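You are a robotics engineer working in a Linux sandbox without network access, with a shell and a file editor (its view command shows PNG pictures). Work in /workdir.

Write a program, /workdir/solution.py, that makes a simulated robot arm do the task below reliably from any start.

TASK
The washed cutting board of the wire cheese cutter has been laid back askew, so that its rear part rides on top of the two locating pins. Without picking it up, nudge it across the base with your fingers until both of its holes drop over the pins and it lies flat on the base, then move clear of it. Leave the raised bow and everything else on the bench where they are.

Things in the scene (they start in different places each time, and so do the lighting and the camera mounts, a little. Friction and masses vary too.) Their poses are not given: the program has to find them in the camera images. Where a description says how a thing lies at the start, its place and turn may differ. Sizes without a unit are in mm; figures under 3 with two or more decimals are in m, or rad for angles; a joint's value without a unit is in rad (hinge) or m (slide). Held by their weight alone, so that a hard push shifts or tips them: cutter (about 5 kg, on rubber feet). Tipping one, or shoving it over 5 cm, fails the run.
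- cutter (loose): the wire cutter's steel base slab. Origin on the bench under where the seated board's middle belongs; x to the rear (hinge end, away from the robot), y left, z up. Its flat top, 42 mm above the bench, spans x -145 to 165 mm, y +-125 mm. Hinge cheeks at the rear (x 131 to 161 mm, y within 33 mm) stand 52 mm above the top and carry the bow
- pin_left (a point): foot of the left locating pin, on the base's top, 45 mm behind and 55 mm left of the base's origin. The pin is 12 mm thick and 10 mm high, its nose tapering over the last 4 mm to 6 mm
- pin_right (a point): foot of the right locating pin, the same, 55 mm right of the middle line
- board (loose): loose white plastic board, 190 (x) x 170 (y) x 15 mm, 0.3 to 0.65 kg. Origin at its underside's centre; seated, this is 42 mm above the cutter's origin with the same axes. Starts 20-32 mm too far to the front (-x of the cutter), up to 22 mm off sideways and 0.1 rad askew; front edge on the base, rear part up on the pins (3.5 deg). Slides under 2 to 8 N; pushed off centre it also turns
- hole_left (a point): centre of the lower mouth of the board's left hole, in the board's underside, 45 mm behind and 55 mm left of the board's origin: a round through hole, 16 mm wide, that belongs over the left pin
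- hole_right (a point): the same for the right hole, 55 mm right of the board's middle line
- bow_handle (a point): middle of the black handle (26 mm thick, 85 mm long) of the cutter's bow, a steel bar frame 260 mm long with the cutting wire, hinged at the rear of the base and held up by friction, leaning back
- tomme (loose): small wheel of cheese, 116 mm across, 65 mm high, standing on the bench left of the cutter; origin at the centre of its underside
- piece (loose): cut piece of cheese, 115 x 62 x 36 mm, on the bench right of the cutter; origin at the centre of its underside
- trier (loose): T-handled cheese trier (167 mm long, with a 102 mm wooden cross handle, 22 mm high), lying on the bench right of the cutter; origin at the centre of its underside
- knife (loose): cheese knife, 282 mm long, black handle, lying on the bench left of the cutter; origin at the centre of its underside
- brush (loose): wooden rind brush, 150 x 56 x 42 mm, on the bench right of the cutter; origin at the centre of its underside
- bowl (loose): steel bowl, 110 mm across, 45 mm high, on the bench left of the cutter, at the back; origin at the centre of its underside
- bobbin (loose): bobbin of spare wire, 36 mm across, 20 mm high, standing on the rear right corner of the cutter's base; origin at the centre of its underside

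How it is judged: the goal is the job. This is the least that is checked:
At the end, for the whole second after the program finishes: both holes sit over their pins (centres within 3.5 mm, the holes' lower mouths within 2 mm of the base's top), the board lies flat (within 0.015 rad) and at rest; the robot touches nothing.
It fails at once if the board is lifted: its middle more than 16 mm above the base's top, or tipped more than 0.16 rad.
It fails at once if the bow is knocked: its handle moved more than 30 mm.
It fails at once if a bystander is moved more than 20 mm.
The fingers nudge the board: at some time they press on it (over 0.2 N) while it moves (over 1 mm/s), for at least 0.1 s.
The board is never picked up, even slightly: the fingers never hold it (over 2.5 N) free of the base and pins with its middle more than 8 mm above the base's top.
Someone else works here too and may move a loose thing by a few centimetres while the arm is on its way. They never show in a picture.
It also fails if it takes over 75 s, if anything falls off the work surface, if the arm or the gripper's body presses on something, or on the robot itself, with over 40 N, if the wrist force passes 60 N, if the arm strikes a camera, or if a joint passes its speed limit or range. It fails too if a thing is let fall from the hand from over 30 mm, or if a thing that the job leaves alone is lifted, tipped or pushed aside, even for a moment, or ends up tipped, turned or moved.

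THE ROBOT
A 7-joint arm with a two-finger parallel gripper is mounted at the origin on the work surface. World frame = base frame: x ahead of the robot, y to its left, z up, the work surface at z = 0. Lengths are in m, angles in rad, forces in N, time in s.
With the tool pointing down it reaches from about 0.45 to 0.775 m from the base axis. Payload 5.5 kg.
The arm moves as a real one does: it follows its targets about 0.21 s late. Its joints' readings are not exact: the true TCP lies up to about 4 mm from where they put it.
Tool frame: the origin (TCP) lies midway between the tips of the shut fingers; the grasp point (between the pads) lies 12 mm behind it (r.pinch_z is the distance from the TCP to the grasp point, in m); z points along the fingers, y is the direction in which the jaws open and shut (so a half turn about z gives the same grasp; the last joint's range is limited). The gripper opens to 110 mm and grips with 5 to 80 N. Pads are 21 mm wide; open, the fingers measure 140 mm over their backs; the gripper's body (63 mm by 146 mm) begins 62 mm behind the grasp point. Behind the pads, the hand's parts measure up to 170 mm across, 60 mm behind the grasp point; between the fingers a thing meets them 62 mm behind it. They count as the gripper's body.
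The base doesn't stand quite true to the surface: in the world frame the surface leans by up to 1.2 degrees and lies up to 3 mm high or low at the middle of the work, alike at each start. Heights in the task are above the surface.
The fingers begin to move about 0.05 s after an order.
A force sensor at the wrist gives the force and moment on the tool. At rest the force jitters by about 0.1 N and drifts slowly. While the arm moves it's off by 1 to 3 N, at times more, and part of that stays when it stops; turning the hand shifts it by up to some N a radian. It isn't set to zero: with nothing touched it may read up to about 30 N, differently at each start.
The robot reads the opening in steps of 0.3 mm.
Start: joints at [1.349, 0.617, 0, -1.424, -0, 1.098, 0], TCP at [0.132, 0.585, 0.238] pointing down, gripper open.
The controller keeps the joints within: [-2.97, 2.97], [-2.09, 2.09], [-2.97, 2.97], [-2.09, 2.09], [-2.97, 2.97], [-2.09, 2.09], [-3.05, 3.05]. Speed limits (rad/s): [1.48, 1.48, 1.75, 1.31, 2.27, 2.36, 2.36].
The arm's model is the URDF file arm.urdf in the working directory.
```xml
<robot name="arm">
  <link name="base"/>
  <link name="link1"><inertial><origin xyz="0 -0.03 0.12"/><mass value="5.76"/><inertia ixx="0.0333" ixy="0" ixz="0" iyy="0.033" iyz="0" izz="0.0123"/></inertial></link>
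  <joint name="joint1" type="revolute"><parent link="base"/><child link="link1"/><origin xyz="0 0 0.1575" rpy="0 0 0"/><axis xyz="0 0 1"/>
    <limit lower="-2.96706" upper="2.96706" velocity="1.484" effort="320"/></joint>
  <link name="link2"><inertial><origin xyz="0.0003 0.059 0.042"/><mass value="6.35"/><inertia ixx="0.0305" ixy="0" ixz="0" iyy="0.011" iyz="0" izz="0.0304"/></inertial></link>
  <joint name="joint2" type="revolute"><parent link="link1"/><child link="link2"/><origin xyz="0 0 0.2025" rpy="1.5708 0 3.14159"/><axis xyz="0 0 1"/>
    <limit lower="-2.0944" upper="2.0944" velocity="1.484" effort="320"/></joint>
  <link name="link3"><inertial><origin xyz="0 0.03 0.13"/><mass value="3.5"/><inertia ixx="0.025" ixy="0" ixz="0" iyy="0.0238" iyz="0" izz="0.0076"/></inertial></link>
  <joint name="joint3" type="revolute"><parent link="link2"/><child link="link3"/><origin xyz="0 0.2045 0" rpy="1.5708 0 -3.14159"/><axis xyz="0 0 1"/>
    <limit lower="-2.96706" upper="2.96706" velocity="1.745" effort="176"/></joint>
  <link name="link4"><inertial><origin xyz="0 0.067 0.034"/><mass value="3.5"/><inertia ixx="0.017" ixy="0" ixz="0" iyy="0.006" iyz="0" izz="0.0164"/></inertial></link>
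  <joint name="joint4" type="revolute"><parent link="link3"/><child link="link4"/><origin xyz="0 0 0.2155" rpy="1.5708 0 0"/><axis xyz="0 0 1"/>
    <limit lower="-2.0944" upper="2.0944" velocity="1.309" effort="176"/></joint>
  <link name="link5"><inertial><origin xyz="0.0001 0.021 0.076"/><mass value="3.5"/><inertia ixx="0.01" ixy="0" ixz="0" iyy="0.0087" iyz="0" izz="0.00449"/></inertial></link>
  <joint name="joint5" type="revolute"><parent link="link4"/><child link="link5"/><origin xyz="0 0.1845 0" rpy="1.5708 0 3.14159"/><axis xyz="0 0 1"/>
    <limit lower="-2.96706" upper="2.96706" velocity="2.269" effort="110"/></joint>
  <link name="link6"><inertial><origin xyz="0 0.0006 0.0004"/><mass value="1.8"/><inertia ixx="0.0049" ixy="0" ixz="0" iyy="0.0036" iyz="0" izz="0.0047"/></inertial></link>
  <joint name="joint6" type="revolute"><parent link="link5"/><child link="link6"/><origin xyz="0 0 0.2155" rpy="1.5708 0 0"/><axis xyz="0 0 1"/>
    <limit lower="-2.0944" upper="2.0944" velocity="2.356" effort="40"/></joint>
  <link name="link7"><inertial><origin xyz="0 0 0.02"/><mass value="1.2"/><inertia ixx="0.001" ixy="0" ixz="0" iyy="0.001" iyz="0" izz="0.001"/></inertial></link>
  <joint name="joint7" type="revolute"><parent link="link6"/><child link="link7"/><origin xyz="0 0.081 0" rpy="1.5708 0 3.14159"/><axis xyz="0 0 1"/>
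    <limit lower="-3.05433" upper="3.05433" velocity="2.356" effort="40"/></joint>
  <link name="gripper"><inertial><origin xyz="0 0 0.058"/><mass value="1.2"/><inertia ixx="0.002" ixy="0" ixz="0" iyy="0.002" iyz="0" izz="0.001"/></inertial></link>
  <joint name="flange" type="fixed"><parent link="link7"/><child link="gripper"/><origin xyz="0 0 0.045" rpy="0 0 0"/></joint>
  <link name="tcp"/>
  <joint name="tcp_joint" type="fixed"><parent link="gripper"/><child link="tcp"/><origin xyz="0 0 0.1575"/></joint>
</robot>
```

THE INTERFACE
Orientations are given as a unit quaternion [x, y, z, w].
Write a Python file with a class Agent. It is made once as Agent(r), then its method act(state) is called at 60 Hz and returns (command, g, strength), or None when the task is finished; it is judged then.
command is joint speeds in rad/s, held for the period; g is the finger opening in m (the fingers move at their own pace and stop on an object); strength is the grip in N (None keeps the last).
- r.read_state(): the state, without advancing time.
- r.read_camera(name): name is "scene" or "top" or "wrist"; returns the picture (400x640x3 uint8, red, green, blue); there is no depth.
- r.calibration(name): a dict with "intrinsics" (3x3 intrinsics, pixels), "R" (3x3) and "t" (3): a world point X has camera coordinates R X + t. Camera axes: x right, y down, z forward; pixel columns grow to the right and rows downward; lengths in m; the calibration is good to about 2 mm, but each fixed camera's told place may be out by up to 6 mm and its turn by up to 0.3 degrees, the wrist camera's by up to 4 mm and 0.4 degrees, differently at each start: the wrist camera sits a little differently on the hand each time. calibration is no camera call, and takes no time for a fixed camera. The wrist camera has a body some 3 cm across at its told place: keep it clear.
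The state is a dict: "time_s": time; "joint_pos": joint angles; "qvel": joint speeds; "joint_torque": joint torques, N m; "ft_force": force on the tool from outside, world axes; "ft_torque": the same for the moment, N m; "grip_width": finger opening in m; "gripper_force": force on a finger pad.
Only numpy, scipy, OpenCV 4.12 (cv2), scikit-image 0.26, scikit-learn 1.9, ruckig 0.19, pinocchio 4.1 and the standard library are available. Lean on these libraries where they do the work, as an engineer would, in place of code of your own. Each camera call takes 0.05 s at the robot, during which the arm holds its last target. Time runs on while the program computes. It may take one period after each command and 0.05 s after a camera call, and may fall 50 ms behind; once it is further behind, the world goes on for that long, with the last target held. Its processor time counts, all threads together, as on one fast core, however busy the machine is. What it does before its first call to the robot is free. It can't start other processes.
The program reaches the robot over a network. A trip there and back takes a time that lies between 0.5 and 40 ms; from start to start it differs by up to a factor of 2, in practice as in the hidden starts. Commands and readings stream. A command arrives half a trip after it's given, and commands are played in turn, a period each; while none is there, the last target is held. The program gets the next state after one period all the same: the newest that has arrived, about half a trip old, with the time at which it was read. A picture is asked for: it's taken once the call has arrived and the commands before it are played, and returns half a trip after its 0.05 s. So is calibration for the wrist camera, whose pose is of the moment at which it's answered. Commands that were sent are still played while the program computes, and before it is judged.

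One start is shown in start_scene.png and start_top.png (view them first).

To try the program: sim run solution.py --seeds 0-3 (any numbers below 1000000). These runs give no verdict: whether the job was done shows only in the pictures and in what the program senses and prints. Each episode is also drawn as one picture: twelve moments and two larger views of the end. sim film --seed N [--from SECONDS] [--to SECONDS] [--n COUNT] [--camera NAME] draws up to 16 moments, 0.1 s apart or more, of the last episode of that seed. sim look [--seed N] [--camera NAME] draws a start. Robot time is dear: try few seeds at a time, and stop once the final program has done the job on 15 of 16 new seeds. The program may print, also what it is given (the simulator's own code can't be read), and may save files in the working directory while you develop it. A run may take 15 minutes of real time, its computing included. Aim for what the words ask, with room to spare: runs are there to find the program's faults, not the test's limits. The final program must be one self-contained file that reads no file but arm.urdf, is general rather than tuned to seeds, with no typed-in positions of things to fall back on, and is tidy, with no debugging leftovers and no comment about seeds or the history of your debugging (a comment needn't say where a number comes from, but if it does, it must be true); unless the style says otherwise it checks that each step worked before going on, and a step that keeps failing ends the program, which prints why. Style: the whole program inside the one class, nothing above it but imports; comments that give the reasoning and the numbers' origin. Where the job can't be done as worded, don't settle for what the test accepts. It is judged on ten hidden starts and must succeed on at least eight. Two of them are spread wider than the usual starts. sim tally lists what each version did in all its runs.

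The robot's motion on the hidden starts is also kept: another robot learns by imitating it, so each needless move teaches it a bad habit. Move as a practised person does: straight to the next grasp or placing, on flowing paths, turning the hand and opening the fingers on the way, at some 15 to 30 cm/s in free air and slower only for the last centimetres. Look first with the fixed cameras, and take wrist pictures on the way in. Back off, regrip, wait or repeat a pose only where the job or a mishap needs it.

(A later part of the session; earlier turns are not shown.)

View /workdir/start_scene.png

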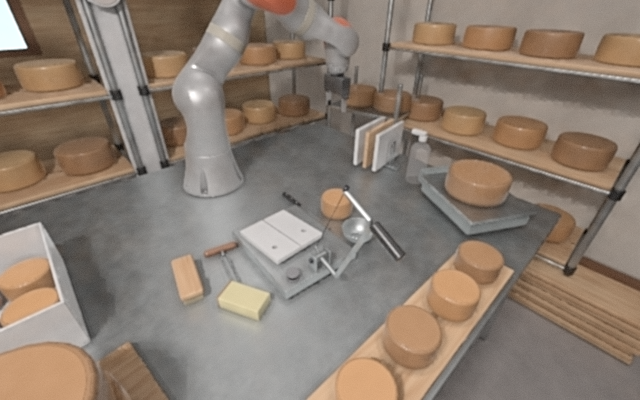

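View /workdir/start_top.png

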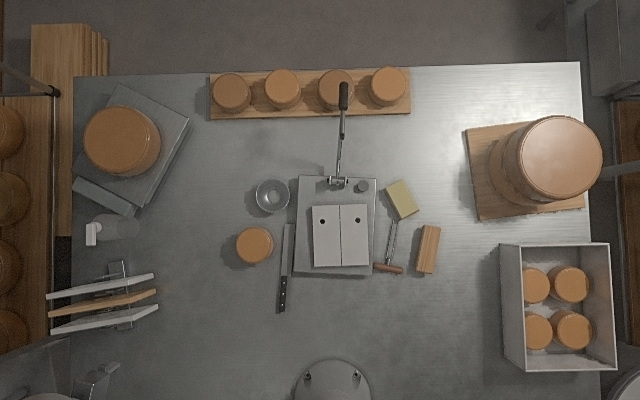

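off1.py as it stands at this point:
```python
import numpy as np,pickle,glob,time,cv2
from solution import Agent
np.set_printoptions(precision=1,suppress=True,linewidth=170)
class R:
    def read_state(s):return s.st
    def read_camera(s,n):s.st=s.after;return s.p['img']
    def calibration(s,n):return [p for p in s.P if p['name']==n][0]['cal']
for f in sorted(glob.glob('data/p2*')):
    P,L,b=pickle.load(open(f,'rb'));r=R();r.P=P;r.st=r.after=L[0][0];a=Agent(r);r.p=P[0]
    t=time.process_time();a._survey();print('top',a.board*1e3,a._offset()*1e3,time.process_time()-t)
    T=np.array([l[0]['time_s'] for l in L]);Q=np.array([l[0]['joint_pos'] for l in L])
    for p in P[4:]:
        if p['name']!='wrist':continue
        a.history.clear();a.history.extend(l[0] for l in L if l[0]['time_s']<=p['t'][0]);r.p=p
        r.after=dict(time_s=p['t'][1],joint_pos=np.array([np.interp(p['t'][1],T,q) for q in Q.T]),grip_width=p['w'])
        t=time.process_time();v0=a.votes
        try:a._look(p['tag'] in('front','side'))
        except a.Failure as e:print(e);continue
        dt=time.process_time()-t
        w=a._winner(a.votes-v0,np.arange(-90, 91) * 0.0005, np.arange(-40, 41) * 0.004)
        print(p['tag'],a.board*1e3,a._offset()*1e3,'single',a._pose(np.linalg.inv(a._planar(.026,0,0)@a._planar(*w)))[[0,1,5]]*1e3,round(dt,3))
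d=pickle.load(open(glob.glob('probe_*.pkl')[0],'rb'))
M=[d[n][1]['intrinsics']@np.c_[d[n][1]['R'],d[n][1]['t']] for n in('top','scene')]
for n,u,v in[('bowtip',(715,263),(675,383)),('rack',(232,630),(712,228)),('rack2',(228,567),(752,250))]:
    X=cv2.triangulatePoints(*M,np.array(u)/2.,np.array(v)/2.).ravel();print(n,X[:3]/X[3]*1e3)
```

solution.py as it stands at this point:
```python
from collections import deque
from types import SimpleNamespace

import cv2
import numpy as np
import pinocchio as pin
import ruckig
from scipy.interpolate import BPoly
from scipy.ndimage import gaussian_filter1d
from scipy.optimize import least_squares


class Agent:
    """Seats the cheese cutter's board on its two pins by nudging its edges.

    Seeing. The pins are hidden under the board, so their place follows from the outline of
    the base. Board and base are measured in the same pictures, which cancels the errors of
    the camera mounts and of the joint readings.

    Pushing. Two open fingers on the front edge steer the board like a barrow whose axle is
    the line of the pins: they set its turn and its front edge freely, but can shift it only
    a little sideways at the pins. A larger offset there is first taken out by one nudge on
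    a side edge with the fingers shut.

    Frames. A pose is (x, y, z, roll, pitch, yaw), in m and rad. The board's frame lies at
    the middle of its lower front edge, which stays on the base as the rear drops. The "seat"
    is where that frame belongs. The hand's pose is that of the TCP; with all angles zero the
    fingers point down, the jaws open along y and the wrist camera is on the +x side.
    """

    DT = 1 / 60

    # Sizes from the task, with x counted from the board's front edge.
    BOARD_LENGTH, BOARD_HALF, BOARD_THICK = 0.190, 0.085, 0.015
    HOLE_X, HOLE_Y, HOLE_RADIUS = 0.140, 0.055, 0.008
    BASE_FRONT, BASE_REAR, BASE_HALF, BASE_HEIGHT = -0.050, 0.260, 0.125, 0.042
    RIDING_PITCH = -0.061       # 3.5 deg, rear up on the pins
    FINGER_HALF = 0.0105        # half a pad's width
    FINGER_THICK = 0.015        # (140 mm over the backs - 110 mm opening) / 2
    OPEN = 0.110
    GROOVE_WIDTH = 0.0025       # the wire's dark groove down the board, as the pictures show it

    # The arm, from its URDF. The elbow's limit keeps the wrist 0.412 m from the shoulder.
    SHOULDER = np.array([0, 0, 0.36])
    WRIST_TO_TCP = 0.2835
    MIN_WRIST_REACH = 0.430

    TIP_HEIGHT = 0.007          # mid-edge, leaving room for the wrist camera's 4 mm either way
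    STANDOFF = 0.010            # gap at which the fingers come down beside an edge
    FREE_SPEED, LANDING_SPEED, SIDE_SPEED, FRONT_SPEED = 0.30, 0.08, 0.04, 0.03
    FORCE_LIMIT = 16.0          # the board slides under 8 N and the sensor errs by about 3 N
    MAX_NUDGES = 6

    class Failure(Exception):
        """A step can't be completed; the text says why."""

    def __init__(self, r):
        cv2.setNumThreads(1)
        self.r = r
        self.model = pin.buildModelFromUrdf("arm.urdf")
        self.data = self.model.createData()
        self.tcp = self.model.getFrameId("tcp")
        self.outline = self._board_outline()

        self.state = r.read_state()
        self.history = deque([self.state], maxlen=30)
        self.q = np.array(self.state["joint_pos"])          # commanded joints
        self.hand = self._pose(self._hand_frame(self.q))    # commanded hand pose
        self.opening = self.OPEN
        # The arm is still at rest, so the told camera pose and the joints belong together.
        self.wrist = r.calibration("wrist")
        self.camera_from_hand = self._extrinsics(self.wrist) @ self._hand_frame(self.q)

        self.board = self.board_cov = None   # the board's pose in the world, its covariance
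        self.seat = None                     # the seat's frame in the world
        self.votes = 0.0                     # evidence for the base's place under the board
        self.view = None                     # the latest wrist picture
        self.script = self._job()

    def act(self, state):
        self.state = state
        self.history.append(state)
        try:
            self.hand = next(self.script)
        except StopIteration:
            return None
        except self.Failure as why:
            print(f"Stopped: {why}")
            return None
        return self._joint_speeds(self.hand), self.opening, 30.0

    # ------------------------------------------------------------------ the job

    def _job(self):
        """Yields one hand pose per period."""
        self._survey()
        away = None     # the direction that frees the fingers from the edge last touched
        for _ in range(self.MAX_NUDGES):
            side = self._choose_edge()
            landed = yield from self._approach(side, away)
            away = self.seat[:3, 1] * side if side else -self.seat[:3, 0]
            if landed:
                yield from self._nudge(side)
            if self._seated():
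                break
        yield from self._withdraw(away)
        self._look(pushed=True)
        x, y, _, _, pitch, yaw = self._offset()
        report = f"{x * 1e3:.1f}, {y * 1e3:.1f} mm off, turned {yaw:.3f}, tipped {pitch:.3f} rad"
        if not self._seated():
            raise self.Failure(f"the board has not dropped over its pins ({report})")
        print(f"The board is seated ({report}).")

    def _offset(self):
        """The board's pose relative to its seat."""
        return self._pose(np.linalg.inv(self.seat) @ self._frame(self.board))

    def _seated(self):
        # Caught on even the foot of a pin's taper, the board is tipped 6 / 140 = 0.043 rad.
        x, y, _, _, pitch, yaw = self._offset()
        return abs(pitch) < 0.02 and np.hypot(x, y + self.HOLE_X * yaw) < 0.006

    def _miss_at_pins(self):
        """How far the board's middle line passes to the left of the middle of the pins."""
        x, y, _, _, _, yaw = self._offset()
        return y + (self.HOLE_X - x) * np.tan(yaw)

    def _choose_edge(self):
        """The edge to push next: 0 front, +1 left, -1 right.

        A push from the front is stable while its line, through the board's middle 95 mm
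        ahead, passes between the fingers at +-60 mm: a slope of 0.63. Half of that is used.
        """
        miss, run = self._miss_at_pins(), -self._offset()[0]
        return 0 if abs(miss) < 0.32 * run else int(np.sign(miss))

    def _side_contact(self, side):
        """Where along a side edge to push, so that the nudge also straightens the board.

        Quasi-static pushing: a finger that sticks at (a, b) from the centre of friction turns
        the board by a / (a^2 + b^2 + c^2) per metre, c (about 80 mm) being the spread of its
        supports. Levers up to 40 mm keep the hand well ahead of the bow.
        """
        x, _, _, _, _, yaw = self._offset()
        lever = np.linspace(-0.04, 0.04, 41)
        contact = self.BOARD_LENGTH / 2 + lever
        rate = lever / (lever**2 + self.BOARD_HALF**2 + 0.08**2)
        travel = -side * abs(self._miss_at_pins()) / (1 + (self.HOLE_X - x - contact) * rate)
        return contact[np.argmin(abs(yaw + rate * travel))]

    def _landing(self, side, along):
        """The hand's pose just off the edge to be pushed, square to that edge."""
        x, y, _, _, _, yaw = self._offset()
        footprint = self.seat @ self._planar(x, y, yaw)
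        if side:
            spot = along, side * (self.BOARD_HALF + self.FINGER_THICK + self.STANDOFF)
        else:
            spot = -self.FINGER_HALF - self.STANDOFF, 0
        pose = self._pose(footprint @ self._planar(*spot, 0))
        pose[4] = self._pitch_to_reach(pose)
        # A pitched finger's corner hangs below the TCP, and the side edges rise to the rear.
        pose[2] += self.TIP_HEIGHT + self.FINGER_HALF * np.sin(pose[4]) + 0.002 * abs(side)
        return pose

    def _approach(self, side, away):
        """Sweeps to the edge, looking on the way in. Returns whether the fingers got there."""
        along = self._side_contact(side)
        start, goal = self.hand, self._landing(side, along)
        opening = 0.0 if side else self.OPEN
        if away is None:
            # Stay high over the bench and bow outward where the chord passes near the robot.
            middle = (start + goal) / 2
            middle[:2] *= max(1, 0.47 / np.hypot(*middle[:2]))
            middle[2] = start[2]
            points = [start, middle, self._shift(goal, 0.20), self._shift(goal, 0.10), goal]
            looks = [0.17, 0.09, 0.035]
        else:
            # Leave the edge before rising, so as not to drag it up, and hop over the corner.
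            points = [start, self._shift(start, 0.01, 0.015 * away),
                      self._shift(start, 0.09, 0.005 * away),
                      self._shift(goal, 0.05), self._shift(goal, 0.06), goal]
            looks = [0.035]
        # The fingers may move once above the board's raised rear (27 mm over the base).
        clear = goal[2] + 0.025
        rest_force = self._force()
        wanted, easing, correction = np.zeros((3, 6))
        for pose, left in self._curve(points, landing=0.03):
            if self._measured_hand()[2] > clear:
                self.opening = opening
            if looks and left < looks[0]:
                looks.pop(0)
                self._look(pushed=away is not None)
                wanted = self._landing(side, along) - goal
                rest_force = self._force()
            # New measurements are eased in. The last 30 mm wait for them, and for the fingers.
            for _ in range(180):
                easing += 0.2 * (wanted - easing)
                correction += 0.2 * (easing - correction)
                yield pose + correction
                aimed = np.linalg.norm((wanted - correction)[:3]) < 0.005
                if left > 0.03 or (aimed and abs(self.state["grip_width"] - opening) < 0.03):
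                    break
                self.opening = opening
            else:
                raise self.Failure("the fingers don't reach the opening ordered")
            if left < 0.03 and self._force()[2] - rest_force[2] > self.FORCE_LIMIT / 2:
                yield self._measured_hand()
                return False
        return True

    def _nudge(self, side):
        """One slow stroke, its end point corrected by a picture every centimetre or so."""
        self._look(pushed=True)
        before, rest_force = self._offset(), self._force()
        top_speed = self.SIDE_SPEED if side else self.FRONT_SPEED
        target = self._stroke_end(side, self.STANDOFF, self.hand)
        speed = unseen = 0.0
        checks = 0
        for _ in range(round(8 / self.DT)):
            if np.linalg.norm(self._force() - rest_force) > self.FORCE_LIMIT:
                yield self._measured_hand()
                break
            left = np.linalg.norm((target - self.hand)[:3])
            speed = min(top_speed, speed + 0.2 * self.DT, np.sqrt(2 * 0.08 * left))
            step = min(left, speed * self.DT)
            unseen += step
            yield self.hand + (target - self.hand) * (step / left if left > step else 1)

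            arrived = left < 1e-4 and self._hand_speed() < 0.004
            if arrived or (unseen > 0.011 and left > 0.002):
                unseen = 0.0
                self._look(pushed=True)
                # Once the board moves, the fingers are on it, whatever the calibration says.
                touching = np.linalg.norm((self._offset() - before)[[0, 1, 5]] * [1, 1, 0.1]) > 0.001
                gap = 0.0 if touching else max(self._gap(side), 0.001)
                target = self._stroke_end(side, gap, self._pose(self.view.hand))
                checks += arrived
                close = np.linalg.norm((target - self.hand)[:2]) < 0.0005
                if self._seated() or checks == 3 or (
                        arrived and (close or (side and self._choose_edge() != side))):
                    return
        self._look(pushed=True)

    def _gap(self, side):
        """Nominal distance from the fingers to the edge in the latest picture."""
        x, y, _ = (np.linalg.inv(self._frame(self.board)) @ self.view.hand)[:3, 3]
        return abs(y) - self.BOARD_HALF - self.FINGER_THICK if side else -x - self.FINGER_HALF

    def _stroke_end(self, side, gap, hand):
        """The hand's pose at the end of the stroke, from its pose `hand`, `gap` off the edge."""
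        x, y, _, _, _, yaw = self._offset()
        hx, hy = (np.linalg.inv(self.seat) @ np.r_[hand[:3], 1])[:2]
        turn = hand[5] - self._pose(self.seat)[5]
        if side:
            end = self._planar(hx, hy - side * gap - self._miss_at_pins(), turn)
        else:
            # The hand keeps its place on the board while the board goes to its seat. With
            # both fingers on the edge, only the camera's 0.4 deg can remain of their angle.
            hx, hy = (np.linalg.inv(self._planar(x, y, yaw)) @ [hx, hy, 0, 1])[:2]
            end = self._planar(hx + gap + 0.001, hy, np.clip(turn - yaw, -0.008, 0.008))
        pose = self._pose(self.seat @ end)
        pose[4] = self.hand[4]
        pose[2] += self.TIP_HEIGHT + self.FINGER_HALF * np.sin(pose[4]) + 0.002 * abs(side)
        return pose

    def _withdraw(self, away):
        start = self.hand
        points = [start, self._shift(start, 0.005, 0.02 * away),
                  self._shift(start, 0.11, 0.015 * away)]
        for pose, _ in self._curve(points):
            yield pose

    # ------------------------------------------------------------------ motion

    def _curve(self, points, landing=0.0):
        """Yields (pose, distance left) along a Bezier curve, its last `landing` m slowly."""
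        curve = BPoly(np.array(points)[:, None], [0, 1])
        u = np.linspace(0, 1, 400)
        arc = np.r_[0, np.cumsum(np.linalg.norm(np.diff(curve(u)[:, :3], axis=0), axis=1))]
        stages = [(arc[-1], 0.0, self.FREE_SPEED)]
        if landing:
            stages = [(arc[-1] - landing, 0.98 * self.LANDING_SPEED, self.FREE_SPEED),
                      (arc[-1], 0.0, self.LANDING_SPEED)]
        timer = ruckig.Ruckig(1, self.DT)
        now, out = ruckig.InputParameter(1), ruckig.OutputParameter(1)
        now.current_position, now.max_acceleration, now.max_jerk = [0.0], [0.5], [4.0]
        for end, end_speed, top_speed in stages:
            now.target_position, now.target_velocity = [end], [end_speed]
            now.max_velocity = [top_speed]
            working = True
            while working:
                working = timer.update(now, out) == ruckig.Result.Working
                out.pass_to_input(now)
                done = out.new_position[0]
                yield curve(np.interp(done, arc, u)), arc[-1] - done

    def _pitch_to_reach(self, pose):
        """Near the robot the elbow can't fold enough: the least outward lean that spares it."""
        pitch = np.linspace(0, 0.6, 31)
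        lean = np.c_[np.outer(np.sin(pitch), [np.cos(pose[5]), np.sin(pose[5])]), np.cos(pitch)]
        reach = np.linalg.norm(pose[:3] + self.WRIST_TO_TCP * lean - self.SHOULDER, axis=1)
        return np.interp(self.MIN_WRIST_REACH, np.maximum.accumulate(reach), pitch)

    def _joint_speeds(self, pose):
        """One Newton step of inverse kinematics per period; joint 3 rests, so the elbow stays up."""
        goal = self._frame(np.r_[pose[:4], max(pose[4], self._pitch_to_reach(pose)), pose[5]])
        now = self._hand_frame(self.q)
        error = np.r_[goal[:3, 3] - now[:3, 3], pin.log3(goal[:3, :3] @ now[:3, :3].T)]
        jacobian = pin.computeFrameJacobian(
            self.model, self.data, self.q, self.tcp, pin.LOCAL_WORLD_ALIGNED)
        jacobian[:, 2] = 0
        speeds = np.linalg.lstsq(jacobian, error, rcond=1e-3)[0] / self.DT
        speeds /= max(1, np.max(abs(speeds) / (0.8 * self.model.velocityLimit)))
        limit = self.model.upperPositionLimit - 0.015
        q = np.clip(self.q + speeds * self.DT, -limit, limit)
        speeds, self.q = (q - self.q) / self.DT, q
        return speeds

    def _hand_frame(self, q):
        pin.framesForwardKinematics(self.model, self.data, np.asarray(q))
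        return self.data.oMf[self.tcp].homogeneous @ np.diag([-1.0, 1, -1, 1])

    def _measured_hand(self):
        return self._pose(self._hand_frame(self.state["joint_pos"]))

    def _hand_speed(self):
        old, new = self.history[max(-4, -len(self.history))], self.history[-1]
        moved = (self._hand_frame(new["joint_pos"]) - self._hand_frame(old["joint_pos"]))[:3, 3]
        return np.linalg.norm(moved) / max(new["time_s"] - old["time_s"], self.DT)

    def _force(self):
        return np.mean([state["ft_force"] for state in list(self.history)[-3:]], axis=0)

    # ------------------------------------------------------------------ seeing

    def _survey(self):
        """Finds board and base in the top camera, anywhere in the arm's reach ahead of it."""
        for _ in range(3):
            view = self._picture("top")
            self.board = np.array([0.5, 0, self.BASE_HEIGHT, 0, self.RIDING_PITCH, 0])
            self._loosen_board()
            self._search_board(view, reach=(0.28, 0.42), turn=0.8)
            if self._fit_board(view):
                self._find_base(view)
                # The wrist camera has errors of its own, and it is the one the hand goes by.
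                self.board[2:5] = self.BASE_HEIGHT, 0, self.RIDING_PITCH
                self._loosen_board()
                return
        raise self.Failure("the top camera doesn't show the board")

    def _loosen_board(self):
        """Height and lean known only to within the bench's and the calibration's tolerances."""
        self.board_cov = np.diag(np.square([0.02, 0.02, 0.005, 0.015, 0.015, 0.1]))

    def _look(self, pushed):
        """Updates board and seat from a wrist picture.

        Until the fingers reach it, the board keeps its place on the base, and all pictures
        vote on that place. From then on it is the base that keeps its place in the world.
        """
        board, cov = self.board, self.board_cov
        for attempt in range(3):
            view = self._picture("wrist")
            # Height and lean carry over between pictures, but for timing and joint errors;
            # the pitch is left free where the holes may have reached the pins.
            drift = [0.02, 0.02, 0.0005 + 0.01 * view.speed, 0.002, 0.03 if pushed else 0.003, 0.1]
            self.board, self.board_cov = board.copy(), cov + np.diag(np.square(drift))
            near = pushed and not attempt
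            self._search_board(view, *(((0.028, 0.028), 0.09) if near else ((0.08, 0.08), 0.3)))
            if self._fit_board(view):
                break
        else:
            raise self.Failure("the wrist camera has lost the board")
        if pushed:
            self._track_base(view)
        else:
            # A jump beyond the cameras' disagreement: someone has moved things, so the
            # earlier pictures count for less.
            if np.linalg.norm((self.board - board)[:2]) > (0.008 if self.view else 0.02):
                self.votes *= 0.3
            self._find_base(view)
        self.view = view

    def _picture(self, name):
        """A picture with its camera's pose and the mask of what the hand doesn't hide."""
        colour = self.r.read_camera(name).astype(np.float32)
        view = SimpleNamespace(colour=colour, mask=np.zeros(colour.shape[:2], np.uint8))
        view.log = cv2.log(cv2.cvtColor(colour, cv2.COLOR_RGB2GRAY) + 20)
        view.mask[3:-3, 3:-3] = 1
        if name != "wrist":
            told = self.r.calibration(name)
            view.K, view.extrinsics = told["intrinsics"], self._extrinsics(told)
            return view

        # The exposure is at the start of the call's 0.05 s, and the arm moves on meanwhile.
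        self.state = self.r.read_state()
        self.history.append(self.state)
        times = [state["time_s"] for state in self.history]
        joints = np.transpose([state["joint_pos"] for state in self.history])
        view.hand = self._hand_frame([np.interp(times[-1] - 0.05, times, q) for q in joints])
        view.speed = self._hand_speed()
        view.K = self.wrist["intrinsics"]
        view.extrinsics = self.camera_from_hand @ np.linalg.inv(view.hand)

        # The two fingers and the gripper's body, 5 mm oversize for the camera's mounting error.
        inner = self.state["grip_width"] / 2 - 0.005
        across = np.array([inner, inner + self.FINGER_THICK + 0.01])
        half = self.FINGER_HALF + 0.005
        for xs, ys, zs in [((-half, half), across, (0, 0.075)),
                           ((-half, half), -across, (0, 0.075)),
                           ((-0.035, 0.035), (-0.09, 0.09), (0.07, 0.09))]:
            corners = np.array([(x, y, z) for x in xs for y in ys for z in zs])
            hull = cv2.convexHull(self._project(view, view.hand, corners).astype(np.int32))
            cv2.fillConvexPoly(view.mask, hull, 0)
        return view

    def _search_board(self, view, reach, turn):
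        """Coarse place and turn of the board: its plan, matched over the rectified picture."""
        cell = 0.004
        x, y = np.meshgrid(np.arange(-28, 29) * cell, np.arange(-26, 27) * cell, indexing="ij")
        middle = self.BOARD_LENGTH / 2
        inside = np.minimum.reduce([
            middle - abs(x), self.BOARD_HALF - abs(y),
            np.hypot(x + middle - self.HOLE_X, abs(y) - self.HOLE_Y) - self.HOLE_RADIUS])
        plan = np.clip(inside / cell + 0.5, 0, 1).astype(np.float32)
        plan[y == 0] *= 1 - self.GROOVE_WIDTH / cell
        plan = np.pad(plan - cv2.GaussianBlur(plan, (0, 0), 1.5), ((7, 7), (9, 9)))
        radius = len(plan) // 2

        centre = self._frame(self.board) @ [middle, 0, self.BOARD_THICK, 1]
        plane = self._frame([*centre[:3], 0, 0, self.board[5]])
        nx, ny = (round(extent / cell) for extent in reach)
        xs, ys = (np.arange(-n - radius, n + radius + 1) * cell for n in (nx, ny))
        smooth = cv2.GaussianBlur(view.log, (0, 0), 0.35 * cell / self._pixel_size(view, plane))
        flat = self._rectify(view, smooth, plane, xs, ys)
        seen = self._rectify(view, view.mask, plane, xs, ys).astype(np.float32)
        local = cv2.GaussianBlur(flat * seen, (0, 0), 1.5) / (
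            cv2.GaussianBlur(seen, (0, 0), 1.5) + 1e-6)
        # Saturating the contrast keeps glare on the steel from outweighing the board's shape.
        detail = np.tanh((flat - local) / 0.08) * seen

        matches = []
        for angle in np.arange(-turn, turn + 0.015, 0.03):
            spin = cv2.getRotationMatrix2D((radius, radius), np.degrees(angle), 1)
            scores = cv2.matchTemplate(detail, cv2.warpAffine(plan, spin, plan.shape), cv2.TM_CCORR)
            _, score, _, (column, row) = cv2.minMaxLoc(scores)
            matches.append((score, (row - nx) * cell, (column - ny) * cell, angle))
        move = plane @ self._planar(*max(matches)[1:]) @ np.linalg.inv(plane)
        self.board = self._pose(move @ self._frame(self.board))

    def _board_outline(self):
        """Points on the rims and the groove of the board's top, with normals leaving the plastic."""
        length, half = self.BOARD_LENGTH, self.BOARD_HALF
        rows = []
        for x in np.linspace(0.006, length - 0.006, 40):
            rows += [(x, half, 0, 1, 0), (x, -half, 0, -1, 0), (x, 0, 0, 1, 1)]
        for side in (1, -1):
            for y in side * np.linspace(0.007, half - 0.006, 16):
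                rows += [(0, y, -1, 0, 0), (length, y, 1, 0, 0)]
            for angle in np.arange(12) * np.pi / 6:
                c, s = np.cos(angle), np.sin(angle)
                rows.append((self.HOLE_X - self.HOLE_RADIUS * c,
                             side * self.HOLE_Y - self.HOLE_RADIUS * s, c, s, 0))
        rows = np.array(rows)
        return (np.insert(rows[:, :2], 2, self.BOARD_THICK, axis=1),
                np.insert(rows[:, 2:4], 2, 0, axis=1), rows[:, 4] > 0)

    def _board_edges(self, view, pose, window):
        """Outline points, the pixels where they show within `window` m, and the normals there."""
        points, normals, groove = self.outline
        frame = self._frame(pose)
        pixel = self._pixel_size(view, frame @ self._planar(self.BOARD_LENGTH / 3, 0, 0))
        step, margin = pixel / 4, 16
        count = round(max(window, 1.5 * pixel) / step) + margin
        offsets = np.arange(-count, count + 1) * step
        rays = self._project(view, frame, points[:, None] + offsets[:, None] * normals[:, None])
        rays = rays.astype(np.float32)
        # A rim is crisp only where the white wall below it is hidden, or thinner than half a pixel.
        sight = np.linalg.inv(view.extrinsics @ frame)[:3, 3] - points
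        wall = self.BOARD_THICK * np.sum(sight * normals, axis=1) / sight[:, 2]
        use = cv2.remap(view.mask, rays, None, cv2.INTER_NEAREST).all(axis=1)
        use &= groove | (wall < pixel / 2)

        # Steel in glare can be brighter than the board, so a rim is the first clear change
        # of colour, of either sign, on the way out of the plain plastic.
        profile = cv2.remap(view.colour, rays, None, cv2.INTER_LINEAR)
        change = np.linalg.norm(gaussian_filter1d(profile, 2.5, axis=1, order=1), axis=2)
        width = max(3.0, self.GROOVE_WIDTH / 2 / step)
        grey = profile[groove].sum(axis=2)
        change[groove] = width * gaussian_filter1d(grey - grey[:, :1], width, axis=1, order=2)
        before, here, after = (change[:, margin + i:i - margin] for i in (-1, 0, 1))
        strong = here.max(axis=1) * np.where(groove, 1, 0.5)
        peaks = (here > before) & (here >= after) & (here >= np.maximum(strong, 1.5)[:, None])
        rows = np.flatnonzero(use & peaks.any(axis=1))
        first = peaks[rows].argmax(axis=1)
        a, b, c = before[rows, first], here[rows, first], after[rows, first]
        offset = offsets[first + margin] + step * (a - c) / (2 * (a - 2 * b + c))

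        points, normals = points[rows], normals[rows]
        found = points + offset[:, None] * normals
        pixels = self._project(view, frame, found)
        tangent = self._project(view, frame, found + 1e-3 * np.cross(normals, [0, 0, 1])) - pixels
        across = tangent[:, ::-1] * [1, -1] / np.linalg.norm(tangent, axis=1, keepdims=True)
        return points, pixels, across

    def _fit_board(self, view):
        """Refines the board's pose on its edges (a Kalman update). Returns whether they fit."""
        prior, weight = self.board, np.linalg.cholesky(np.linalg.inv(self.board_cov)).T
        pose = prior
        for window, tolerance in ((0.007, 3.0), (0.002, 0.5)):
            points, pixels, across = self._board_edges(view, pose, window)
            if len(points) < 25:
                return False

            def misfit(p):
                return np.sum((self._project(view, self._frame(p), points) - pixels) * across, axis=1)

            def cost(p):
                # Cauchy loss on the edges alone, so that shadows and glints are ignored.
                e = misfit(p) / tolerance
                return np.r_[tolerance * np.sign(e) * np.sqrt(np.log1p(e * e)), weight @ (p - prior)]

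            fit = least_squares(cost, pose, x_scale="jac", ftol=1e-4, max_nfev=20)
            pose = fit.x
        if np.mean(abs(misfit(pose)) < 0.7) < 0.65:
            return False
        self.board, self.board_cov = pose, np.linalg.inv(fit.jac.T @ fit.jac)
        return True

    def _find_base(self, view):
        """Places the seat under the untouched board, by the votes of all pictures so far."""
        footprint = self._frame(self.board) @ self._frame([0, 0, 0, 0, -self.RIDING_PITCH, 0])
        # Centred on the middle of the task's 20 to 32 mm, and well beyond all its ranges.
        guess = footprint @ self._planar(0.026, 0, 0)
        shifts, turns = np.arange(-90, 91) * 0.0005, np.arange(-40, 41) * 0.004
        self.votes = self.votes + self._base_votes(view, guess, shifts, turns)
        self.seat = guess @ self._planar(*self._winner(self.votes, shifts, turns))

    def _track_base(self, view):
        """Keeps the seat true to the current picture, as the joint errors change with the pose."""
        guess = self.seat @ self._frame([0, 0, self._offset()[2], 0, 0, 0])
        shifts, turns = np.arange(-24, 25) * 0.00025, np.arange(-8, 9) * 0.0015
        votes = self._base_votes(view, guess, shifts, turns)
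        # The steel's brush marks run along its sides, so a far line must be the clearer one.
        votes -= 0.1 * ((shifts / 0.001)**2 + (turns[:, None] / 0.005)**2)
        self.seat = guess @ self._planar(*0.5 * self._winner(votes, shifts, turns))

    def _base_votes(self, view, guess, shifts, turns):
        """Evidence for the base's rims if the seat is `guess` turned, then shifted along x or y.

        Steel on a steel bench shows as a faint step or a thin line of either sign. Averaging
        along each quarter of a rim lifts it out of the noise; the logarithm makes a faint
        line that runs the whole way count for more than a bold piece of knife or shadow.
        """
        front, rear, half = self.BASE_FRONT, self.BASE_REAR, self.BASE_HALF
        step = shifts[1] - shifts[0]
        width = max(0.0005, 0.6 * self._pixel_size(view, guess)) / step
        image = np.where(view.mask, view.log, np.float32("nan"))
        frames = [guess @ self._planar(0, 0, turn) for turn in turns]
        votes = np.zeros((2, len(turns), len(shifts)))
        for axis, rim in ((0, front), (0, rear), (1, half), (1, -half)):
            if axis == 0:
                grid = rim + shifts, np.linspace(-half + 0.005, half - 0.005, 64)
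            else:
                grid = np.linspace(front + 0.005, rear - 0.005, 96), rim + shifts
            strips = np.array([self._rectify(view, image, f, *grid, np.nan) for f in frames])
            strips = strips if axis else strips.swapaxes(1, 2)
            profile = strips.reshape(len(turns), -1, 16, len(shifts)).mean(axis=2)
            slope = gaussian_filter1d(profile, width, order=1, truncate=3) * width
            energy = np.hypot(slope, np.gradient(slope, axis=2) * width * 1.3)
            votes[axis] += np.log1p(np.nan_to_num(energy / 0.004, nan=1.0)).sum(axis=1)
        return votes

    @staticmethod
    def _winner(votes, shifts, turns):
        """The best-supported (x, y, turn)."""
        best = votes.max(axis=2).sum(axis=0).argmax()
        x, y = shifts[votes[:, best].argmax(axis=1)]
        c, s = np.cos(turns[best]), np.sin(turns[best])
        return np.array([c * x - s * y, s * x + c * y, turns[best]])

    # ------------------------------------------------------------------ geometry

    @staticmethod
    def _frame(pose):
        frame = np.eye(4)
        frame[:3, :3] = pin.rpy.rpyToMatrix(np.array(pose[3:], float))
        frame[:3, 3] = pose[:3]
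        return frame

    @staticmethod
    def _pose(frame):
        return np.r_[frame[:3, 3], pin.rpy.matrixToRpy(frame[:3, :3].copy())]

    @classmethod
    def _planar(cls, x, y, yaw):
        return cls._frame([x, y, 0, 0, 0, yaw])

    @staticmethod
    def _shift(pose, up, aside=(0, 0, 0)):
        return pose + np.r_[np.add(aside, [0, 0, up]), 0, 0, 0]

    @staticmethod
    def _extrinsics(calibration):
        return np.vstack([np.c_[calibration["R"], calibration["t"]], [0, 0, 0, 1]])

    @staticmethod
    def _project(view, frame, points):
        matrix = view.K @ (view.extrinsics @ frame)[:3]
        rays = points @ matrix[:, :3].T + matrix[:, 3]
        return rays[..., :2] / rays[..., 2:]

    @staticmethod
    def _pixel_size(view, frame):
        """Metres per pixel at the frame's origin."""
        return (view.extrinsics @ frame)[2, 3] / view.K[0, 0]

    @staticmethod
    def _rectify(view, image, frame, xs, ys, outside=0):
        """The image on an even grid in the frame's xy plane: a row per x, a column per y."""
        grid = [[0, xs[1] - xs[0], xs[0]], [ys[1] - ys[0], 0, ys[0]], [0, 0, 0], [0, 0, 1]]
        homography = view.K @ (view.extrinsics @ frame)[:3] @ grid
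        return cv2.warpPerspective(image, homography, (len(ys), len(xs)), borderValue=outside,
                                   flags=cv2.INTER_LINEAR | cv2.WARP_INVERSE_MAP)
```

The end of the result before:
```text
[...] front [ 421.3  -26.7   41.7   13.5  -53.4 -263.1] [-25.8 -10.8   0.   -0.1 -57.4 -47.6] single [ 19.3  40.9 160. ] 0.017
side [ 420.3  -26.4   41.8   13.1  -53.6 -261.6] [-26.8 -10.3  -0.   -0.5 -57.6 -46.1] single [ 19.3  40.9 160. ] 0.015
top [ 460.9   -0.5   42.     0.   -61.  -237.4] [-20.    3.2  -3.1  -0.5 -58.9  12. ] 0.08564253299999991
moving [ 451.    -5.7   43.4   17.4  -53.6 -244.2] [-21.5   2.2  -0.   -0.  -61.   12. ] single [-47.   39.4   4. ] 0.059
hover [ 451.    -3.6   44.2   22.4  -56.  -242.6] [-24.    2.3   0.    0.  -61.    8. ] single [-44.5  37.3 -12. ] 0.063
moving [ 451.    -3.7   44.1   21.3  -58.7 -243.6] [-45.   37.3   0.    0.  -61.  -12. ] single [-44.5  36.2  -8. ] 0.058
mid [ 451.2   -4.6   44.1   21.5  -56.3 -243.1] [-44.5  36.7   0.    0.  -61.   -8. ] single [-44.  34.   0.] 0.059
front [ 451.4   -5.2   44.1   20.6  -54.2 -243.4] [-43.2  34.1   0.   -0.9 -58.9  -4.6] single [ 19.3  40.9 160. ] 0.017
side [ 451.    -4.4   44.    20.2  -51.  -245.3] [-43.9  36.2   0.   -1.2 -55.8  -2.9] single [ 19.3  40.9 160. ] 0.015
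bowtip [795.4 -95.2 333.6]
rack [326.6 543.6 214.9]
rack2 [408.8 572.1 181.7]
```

```bash
cd /workdir; python3 - <<'E'
s=open('solution.py').read()
s=s.replace('''        image = np.where(view.mask, view.log, np.float32("nan"))
''','''        mask, reach = view.mask.copy(), self.BOARD_HALF + 0.004
        self._hide_box(view, mask, self._frame(self.board), (-0.004, self.BOARD_LENGTH + 0.004),
                       (-reach, reach), (0, self.BOARD_THICK))
        image = np.where(mask, view.log, np.float32("nan"))
''')
a=s.index('        for xs, ys, zs in [((-half');b=s.index('    def _search_board')
s=s[:a]+'''        for box in [((-half, half), across, (0, 0.075)), ((-half, half), -across, (0, 0.075)),
                    ((-0.035, 0.035), (-0.09, 0.09), (0.07, 0.09))]:
            self._hide_box(view, view.mask, view.hand, *box)
        return view

    def _hide_box(self, view, mask, frame, xs, ys, zs):
        corners = np.array([(x, y, z) for x in xs for y in ys for z in zs])
        hull = cv2.convexHull(self._project(view, frame, corners).round().astype(np.int32))
        cv2.fillConvexPoly(mask, hull, 0)

'''+s[b:]
open('solution.py','w').write(s)
s=open('off1.py').read()
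s=s.replace("        dt=time.process_time()-t\n","""        dt=time.process_time()-t
        if p['tag']=='hover':S=a.seat.copy();rel=np.linalg.inv(a._frame(a.board))@S
        if p['tag'] in('hover','mid','front'):
            S=a._frame(a.board)@rel;d=np.arange(-60,61)*.0002;g=a.view.log
            st=[a._rectify(a.view,g,S,np.linspace(.14,-.06,330),.125-d),a._rectify(a.view,g,S,np.linspace(.14,-.06,330),-.125-d),a._rectify(a.view,g,S,-.05+d,np.linspace(.135,-.135,330)).T]
            for q in st:
                q=cv2.cvtColor(np.clip(128+350*(q-np.median(q[200:])),0,255).astype(np.uint8),8);q[::12,60]=(0,0,255);q[1::12,60]=(0,0,255);out.append(np.pad(q,((0,5),(0,5),(0,0))))
""").replace("class R:","out=[]\nclass R:")
s=s[:s.index("d=pickle.load(open(glob.glob('probe_")]+"cv2.imwrite('a.png',cv2.resize(np.vstack([np.hstack(out[i:i+9]) for i in(0,9,18)]),None,fx=1.4,fy=1.2))\n"
open('off1.py','w').write(s)
E
OMP_NUM_THREADS=1 python3 off1.py
```

View /workdir/a.png

```text
top [364.6 127.7  42.    0.  -61.  234.8] [-26.5  12.8  -0.3  -4.  -57.9   8. ] 0.10746409099999998
moving [363.8 117.1  43.8  13.8 -60.3 223.6] [-29.5  12.2   0.   -0.  -61.   12. ] single [-29.5  10.9   4. ] 0.066
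hover [363.8 119.   44.   16.3 -61.5 225. ] [-29.5  11.4   0.   -0.  -61.    4. ] single [-29.5 -15.1   4. ] 0.068
moving [364.8 119.3  43.5  17.6 -61.3 225.4] [-29.5  11.4   0.    0.  -61.    4. ] single [-29.5 -14.6   4. ] 0.067
mid [363.7 118.6  43.7  16.8 -62.  224.9] [-29.5  10.3   0.    0.  -61.    8. ] single [ 19.  -14.5  20. ] 0.066
front [364.  118.1  44.1  16.9 -61.3 225.4] [-29.3  10.4   0.    0.1 -60.3  10. ] single [ 19.3  40.9 160. ] 0.017
side [365.7 117.6  44.1  16.8 -71.6 236.1] [-27.8  10.    0.    0.  -70.3  21.6] single [ 19.3  40.9 160. ] 0.015
top [ 434.1  -23.9   42.     0.   -61.  -250.5] [-22.5 -11.9  -1.3  -0.2 -60.1 -44. ] 0.08719309399999997
moving [ 420.7  -28.    42.    13.1  -58.7 -262.2] [-25.5 -10.8   0.    0.  -61.  -48. ] single [-26.   20.2 -48. ] 0.059
hover [ 421.   -26.3   41.7   13.4  -57.  -262.6] [-25.5 -10.8   0.    0.  -61.  -48. ] single [-26.  -11.4 -44. ] 0.061
moving [ 420.7  -26.3   40.8   13.2  -56.6 -262.5] [-25.5 -10.8   0.    0.  -61.  -48. ] single [-26.  -11.3 -48. ] 0.057
mid [ 421.1  -26.6   41.6   13.6  -57.  -262.8] [-26.  -10.8   0.    0.  -61.  -48. ] single [-26.   20.1 -44. ] 0.061
front [ 421.3  -26.7   41.7   13.5  -53.4 -263.1] [-25.8 -10.8  -0.   -0.1 -57.4 -47.6] single [ 19.3  40.9 160. ] 0.017
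side [ 420.3  -26.4   41.8   13.1  -53.6 -261.6] [-26.8 -10.3   0.   -0.5 -57.6 -46.1] single [ 19.3  40.9 160. ] 0.015
top [ 460.9   -0.5   42.     0.   -61.  -237.4] [-20.    3.2  -3.1  -0.5 -58.9  12. ] 0.08408709300000017
moving [ 451.    -5.7   43.4   17.4  -53.6 -244.2] [-21.5   2.2  -0.   -0.  -61.   12. ] single [-24.5   2.5   0. ] 0.061
hover [ 451.    -3.6   44.2   22.4  -56.  -242.6] [-24.    2.3   0.    0.  -61.    8. ] single [-24.    7.4   4. ] 0.063
moving [ 451.    -3.7   44.1   21.3  -58.7 -243.6] [-24.    2.4  -0.   -0.  -61.    4. ] single [-23.  -19.6  24. ] 0.058
mid [ 451.2   -4.6   44.1   21.5  -56.3 -243.1] [-24.    2.4   0.    0.  -61.    4. ] single [-24.5 -15.7   8. ] 0.059
front [ 451.4   -5.2   44.1   20.6  -54.2 -243.4] [-23.9   1.1   0.   -0.9 -58.9   5.2] single [ 19.3  40.9 160. ] 0.017
side [ 451.    -4.4   44.    20.2  -50.9 -245.4] [-24.5   2.   -0.   -1.2 -55.7   8.3] single [ 19.3  40.9 160. ] 0.015
```

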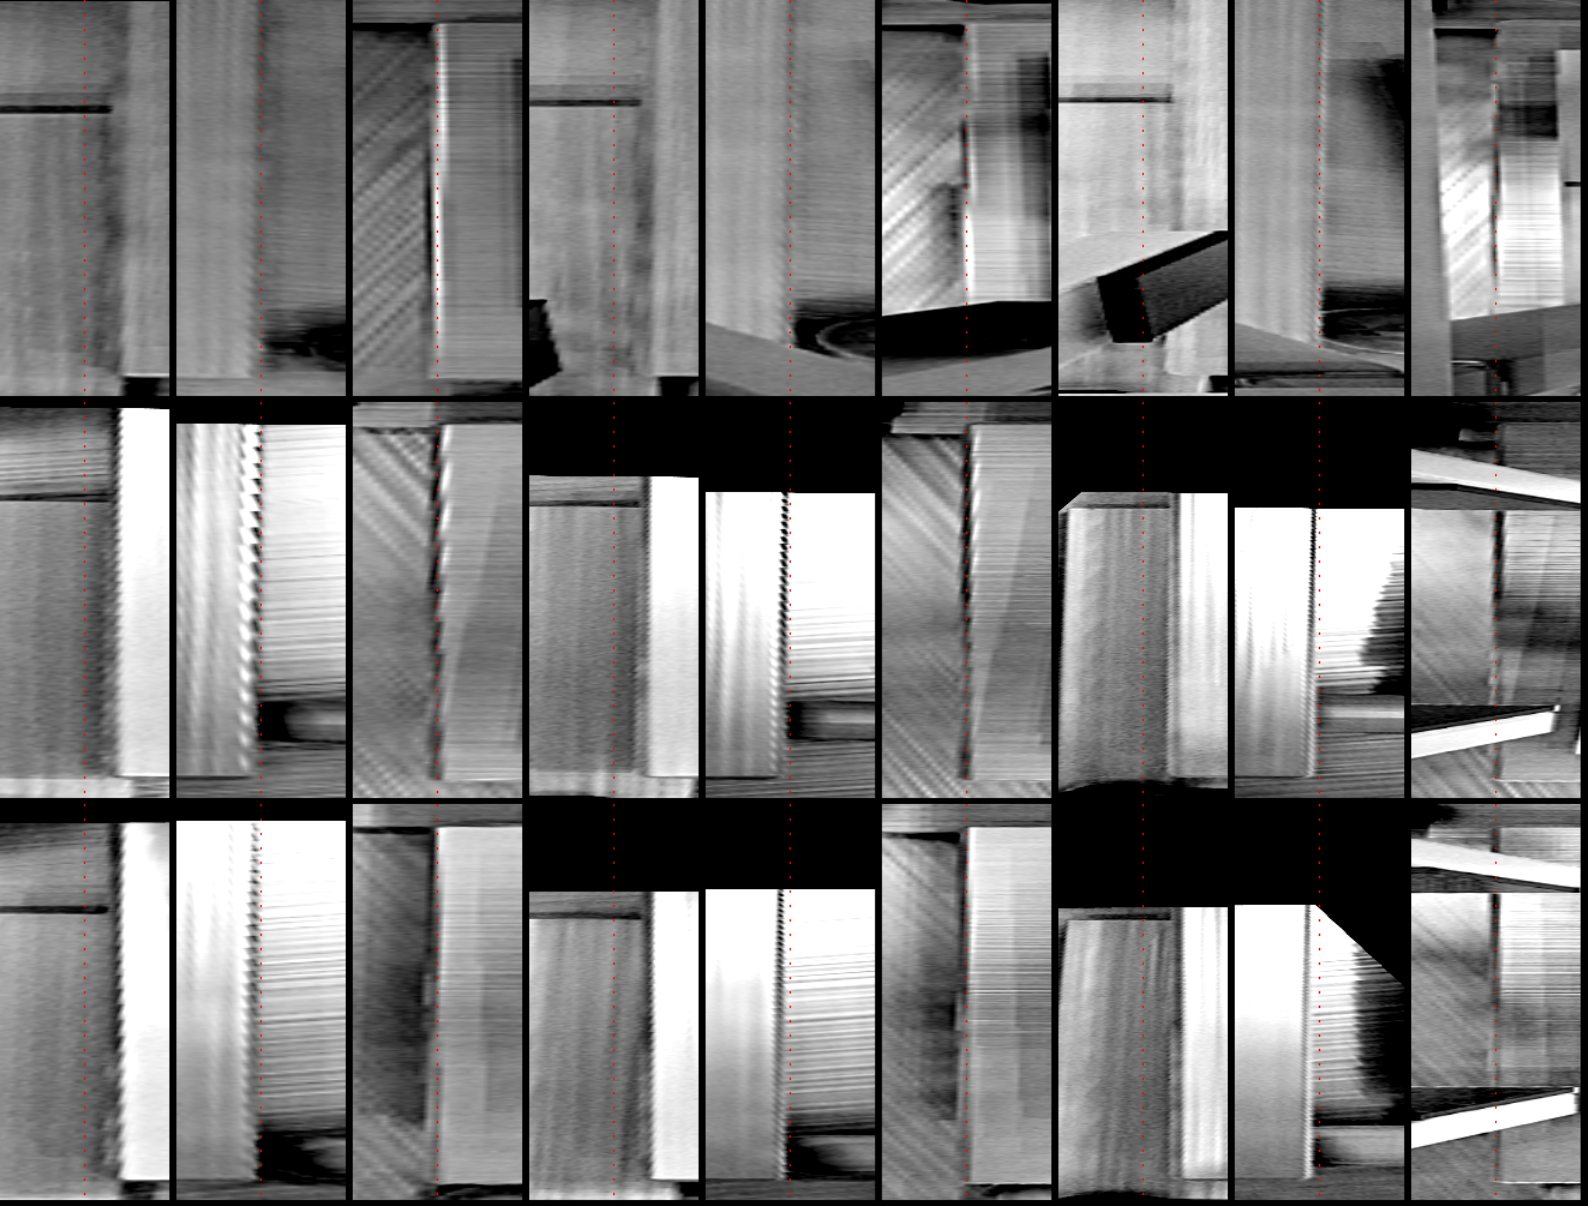

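```bash
cd /workdir; python3 - <<'E'
s=open('solution.py').read()
s=s.replace('''        front, rear, half = self.BASE_FRONT, self.BASE_REAR, self.BASE_HALF
''','''        front, rear = self.BASE_FRONT + self.RIM_INSET, self.BASE_REAR - self.RIM_INSET
        half = self.BASE_HALF - self.RIM_INSET
''')
s=s.replace('''    GROOVE_WIDTH = 0.0025       # the wire's dark groove down the board, as the pictures show it
''','''
    # Measured in pictures.
    GROOVE_WIDTH = 0.0025       # the wire's dark groove down the board's middle
    RIM_INSET = 0.003           # the base's rim shows this far inside its nominal outline
''')
open('solution.py','w').write(s)
E
cat > off2.py <<'E'
exec(open('off1.py').read().split('for f in')[0])
for f in sorted(glob.glob('data/p2*')):
    P,L,b=pickle.load(open(f,'rb'));r=R();r.P=P;r.st=r.after=L[0][0];r.p=P[0];o=[]
    for i in np.arange(0,5.1,.5):
        a=Agent(r);a.RIM_INSET=i/1e3;a._survey();o.append([i,*a.votes.max((1,2))])
    print(np.array(o).T)
E
export OMP_NUM_THREADS=1; python3 off2.py; python3 off1.py
```

```text
[[ 0.   0.5  1.   1.5  2.   2.5  3.   3.5  4.   4.5  5. ]
 [22.5 22.5 22.7 22.8 22.7 22.2 21.8 21.4 21.2 20.7 19.9]
 [35.5 35.8 35.8 35.9 35.8 35.6 35.5 35.2 34.8 34.  32.8]]
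[[ 0.   0.5  1.   1.5  2.   2.5  3.   3.5  4.   4.5  5. ]
 [23.6 23.7 23.9 23.9 23.9 23.8 23.6 23.2 22.6 21.6 20.8]
 [48.6 49.6 49.9 49.7 49.5 49.6 49.3 48.6 47.3 45.  41.6]]
[[ 0.   0.5  1.   1.5  2.   2.5  3.   3.5  4.   4.5  5. ]
 [24.1 24.4 24.7 24.8 24.8 24.7 24.4 24.  23.4 22.7 22.4]
 [44.5 44.7 44.7 45.  45.2 45.2 45.2 45.2 44.7 43.7 42.1]]
top [364.6 127.7  42.    0.  -61.  234.8] [-27.   14.5  -0.3  -4.  -57.9  -0. ] 0.08772015300000002
moving [363.8 117.1  43.8  13.8 -60.3 223.6] [-26.5  14.4   0.   -0.  -61.    4. ] single [-26.5  10.8   8. ] 0.062
hover [363.8 119.   44.   16.3 -61.5 225. ] [-26.5  13.9   0.   -0.  -61.    4. ] single [-26.5  13.9   4. ] 0.068
moving [364.8 119.3  43.5  17.6 -61.3 225.4] [-26.5  13.9   0.    0.  -61.    4. ] single [-26.5  13.8   8. ] 0.064
mid [363.7 118.6  43.7  16.8 -62.  224.9] [-26.5  13.3   0.    0.  -61.    8. ] single [19.  13.2 12. ] 0.062
front [364.  118.1  44.1  16.9 -61.3 225.4] [-26.3  13.5   0.    0.1 -60.3   9.3] single [ 19.3  40.9 160. ] 0.017
side [365.7 117.6  44.1  16.8 -71.6 236.1] [-24.8  12.6   0.    0.  -70.3  20.1] single [ 19.3  40.9 160. ] 0.018
top [ 434.1  -23.9   42.     0.   -61.  -250.5] [-24.   -9.8  -1.3  -0.2 -60.1 -48. ] 0.088344474
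moving [ 420.7  -28.    42.    13.1  -58.7 -262.2] [-23.5  -9.3   0.    0.  -61.  -48. ] single [-23.   -9.4 -44. ] 0.064
hover [ 421.   -26.3   41.7   13.4  -57.  -262.6] [-23.   -9.3   0.    0.  -61.  -48. ] single [-22.5  -8.8 -48. ] 0.064
moving [ 420.7  -26.3   40.8   13.2  -56.6 -262.5] [-23.   -9.3   0.    0.  -61.  -48. ] single [-23.   -8.8 -48. ] 0.061
mid [ 421.1  -26.6   41.6   13.6  -57.  -262.8] [-23.   -9.3   0.    0.  -61.  -48. ] single [-23.   -8.8 -48. ] 0.062
front [ 421.3  -26.7   41.7   13.5  -53.4 -263.1] [-22.6  -8.8  -0.   -0.1 -57.4 -53.6] single [ 19.3  40.9 160. ] 0.018
side [ 420.3  -26.4   41.8   13.1  -53.6 -261.6] [-23.6  -8.7   0.   -0.5 -57.6 -52.1] single [ 19.3  40.9 160. ] 0.015
top [ 460.9   -0.5   42.     0.   -61.  -237.4] [-21.    3.3  -3.1  -0.5 -58.9   8. ] 0.08194363199999999
moving [ 451.    -5.7   43.4   17.4  -53.6 -244.2] [-21.    3.8  -0.   -0.  -61.    8. ] single [-21.    3.8   8. ] 0.066
hover [ 451.    -3.6   44.2   22.4  -56.  -242.6] [-21.    3.8   0.    0.  -61.    8. ] single [-21.    4.3   8. ] 0.068
moving [ 451.    -3.7   44.1   21.3  -58.7 -243.6] [-21.    4.4   0.   -0.  -61.    4. ] single [-21.5   4.4   4. ] 0.06
mid [ 451.2   -4.6   44.1   21.5  -56.3 -243.1] [-21.5   4.4   0.    0.  -61.    4. ] single [-21.5   4.9   4. ] 0.064
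front [ 451.4   -5.2   44.1   20.6  -54.2 -243.4] [-21.2   4.1   0.   -0.9 -58.9   5.9] single [ 19.3  40.9 160. ] 0.017
side [ 451.    -4.4   44.    20.2  -50.9 -245.4] [-21.8   4.7   0.   -1.2 -55.7   3.8] single [ 19.3  40.9 160. ] 0.016
```

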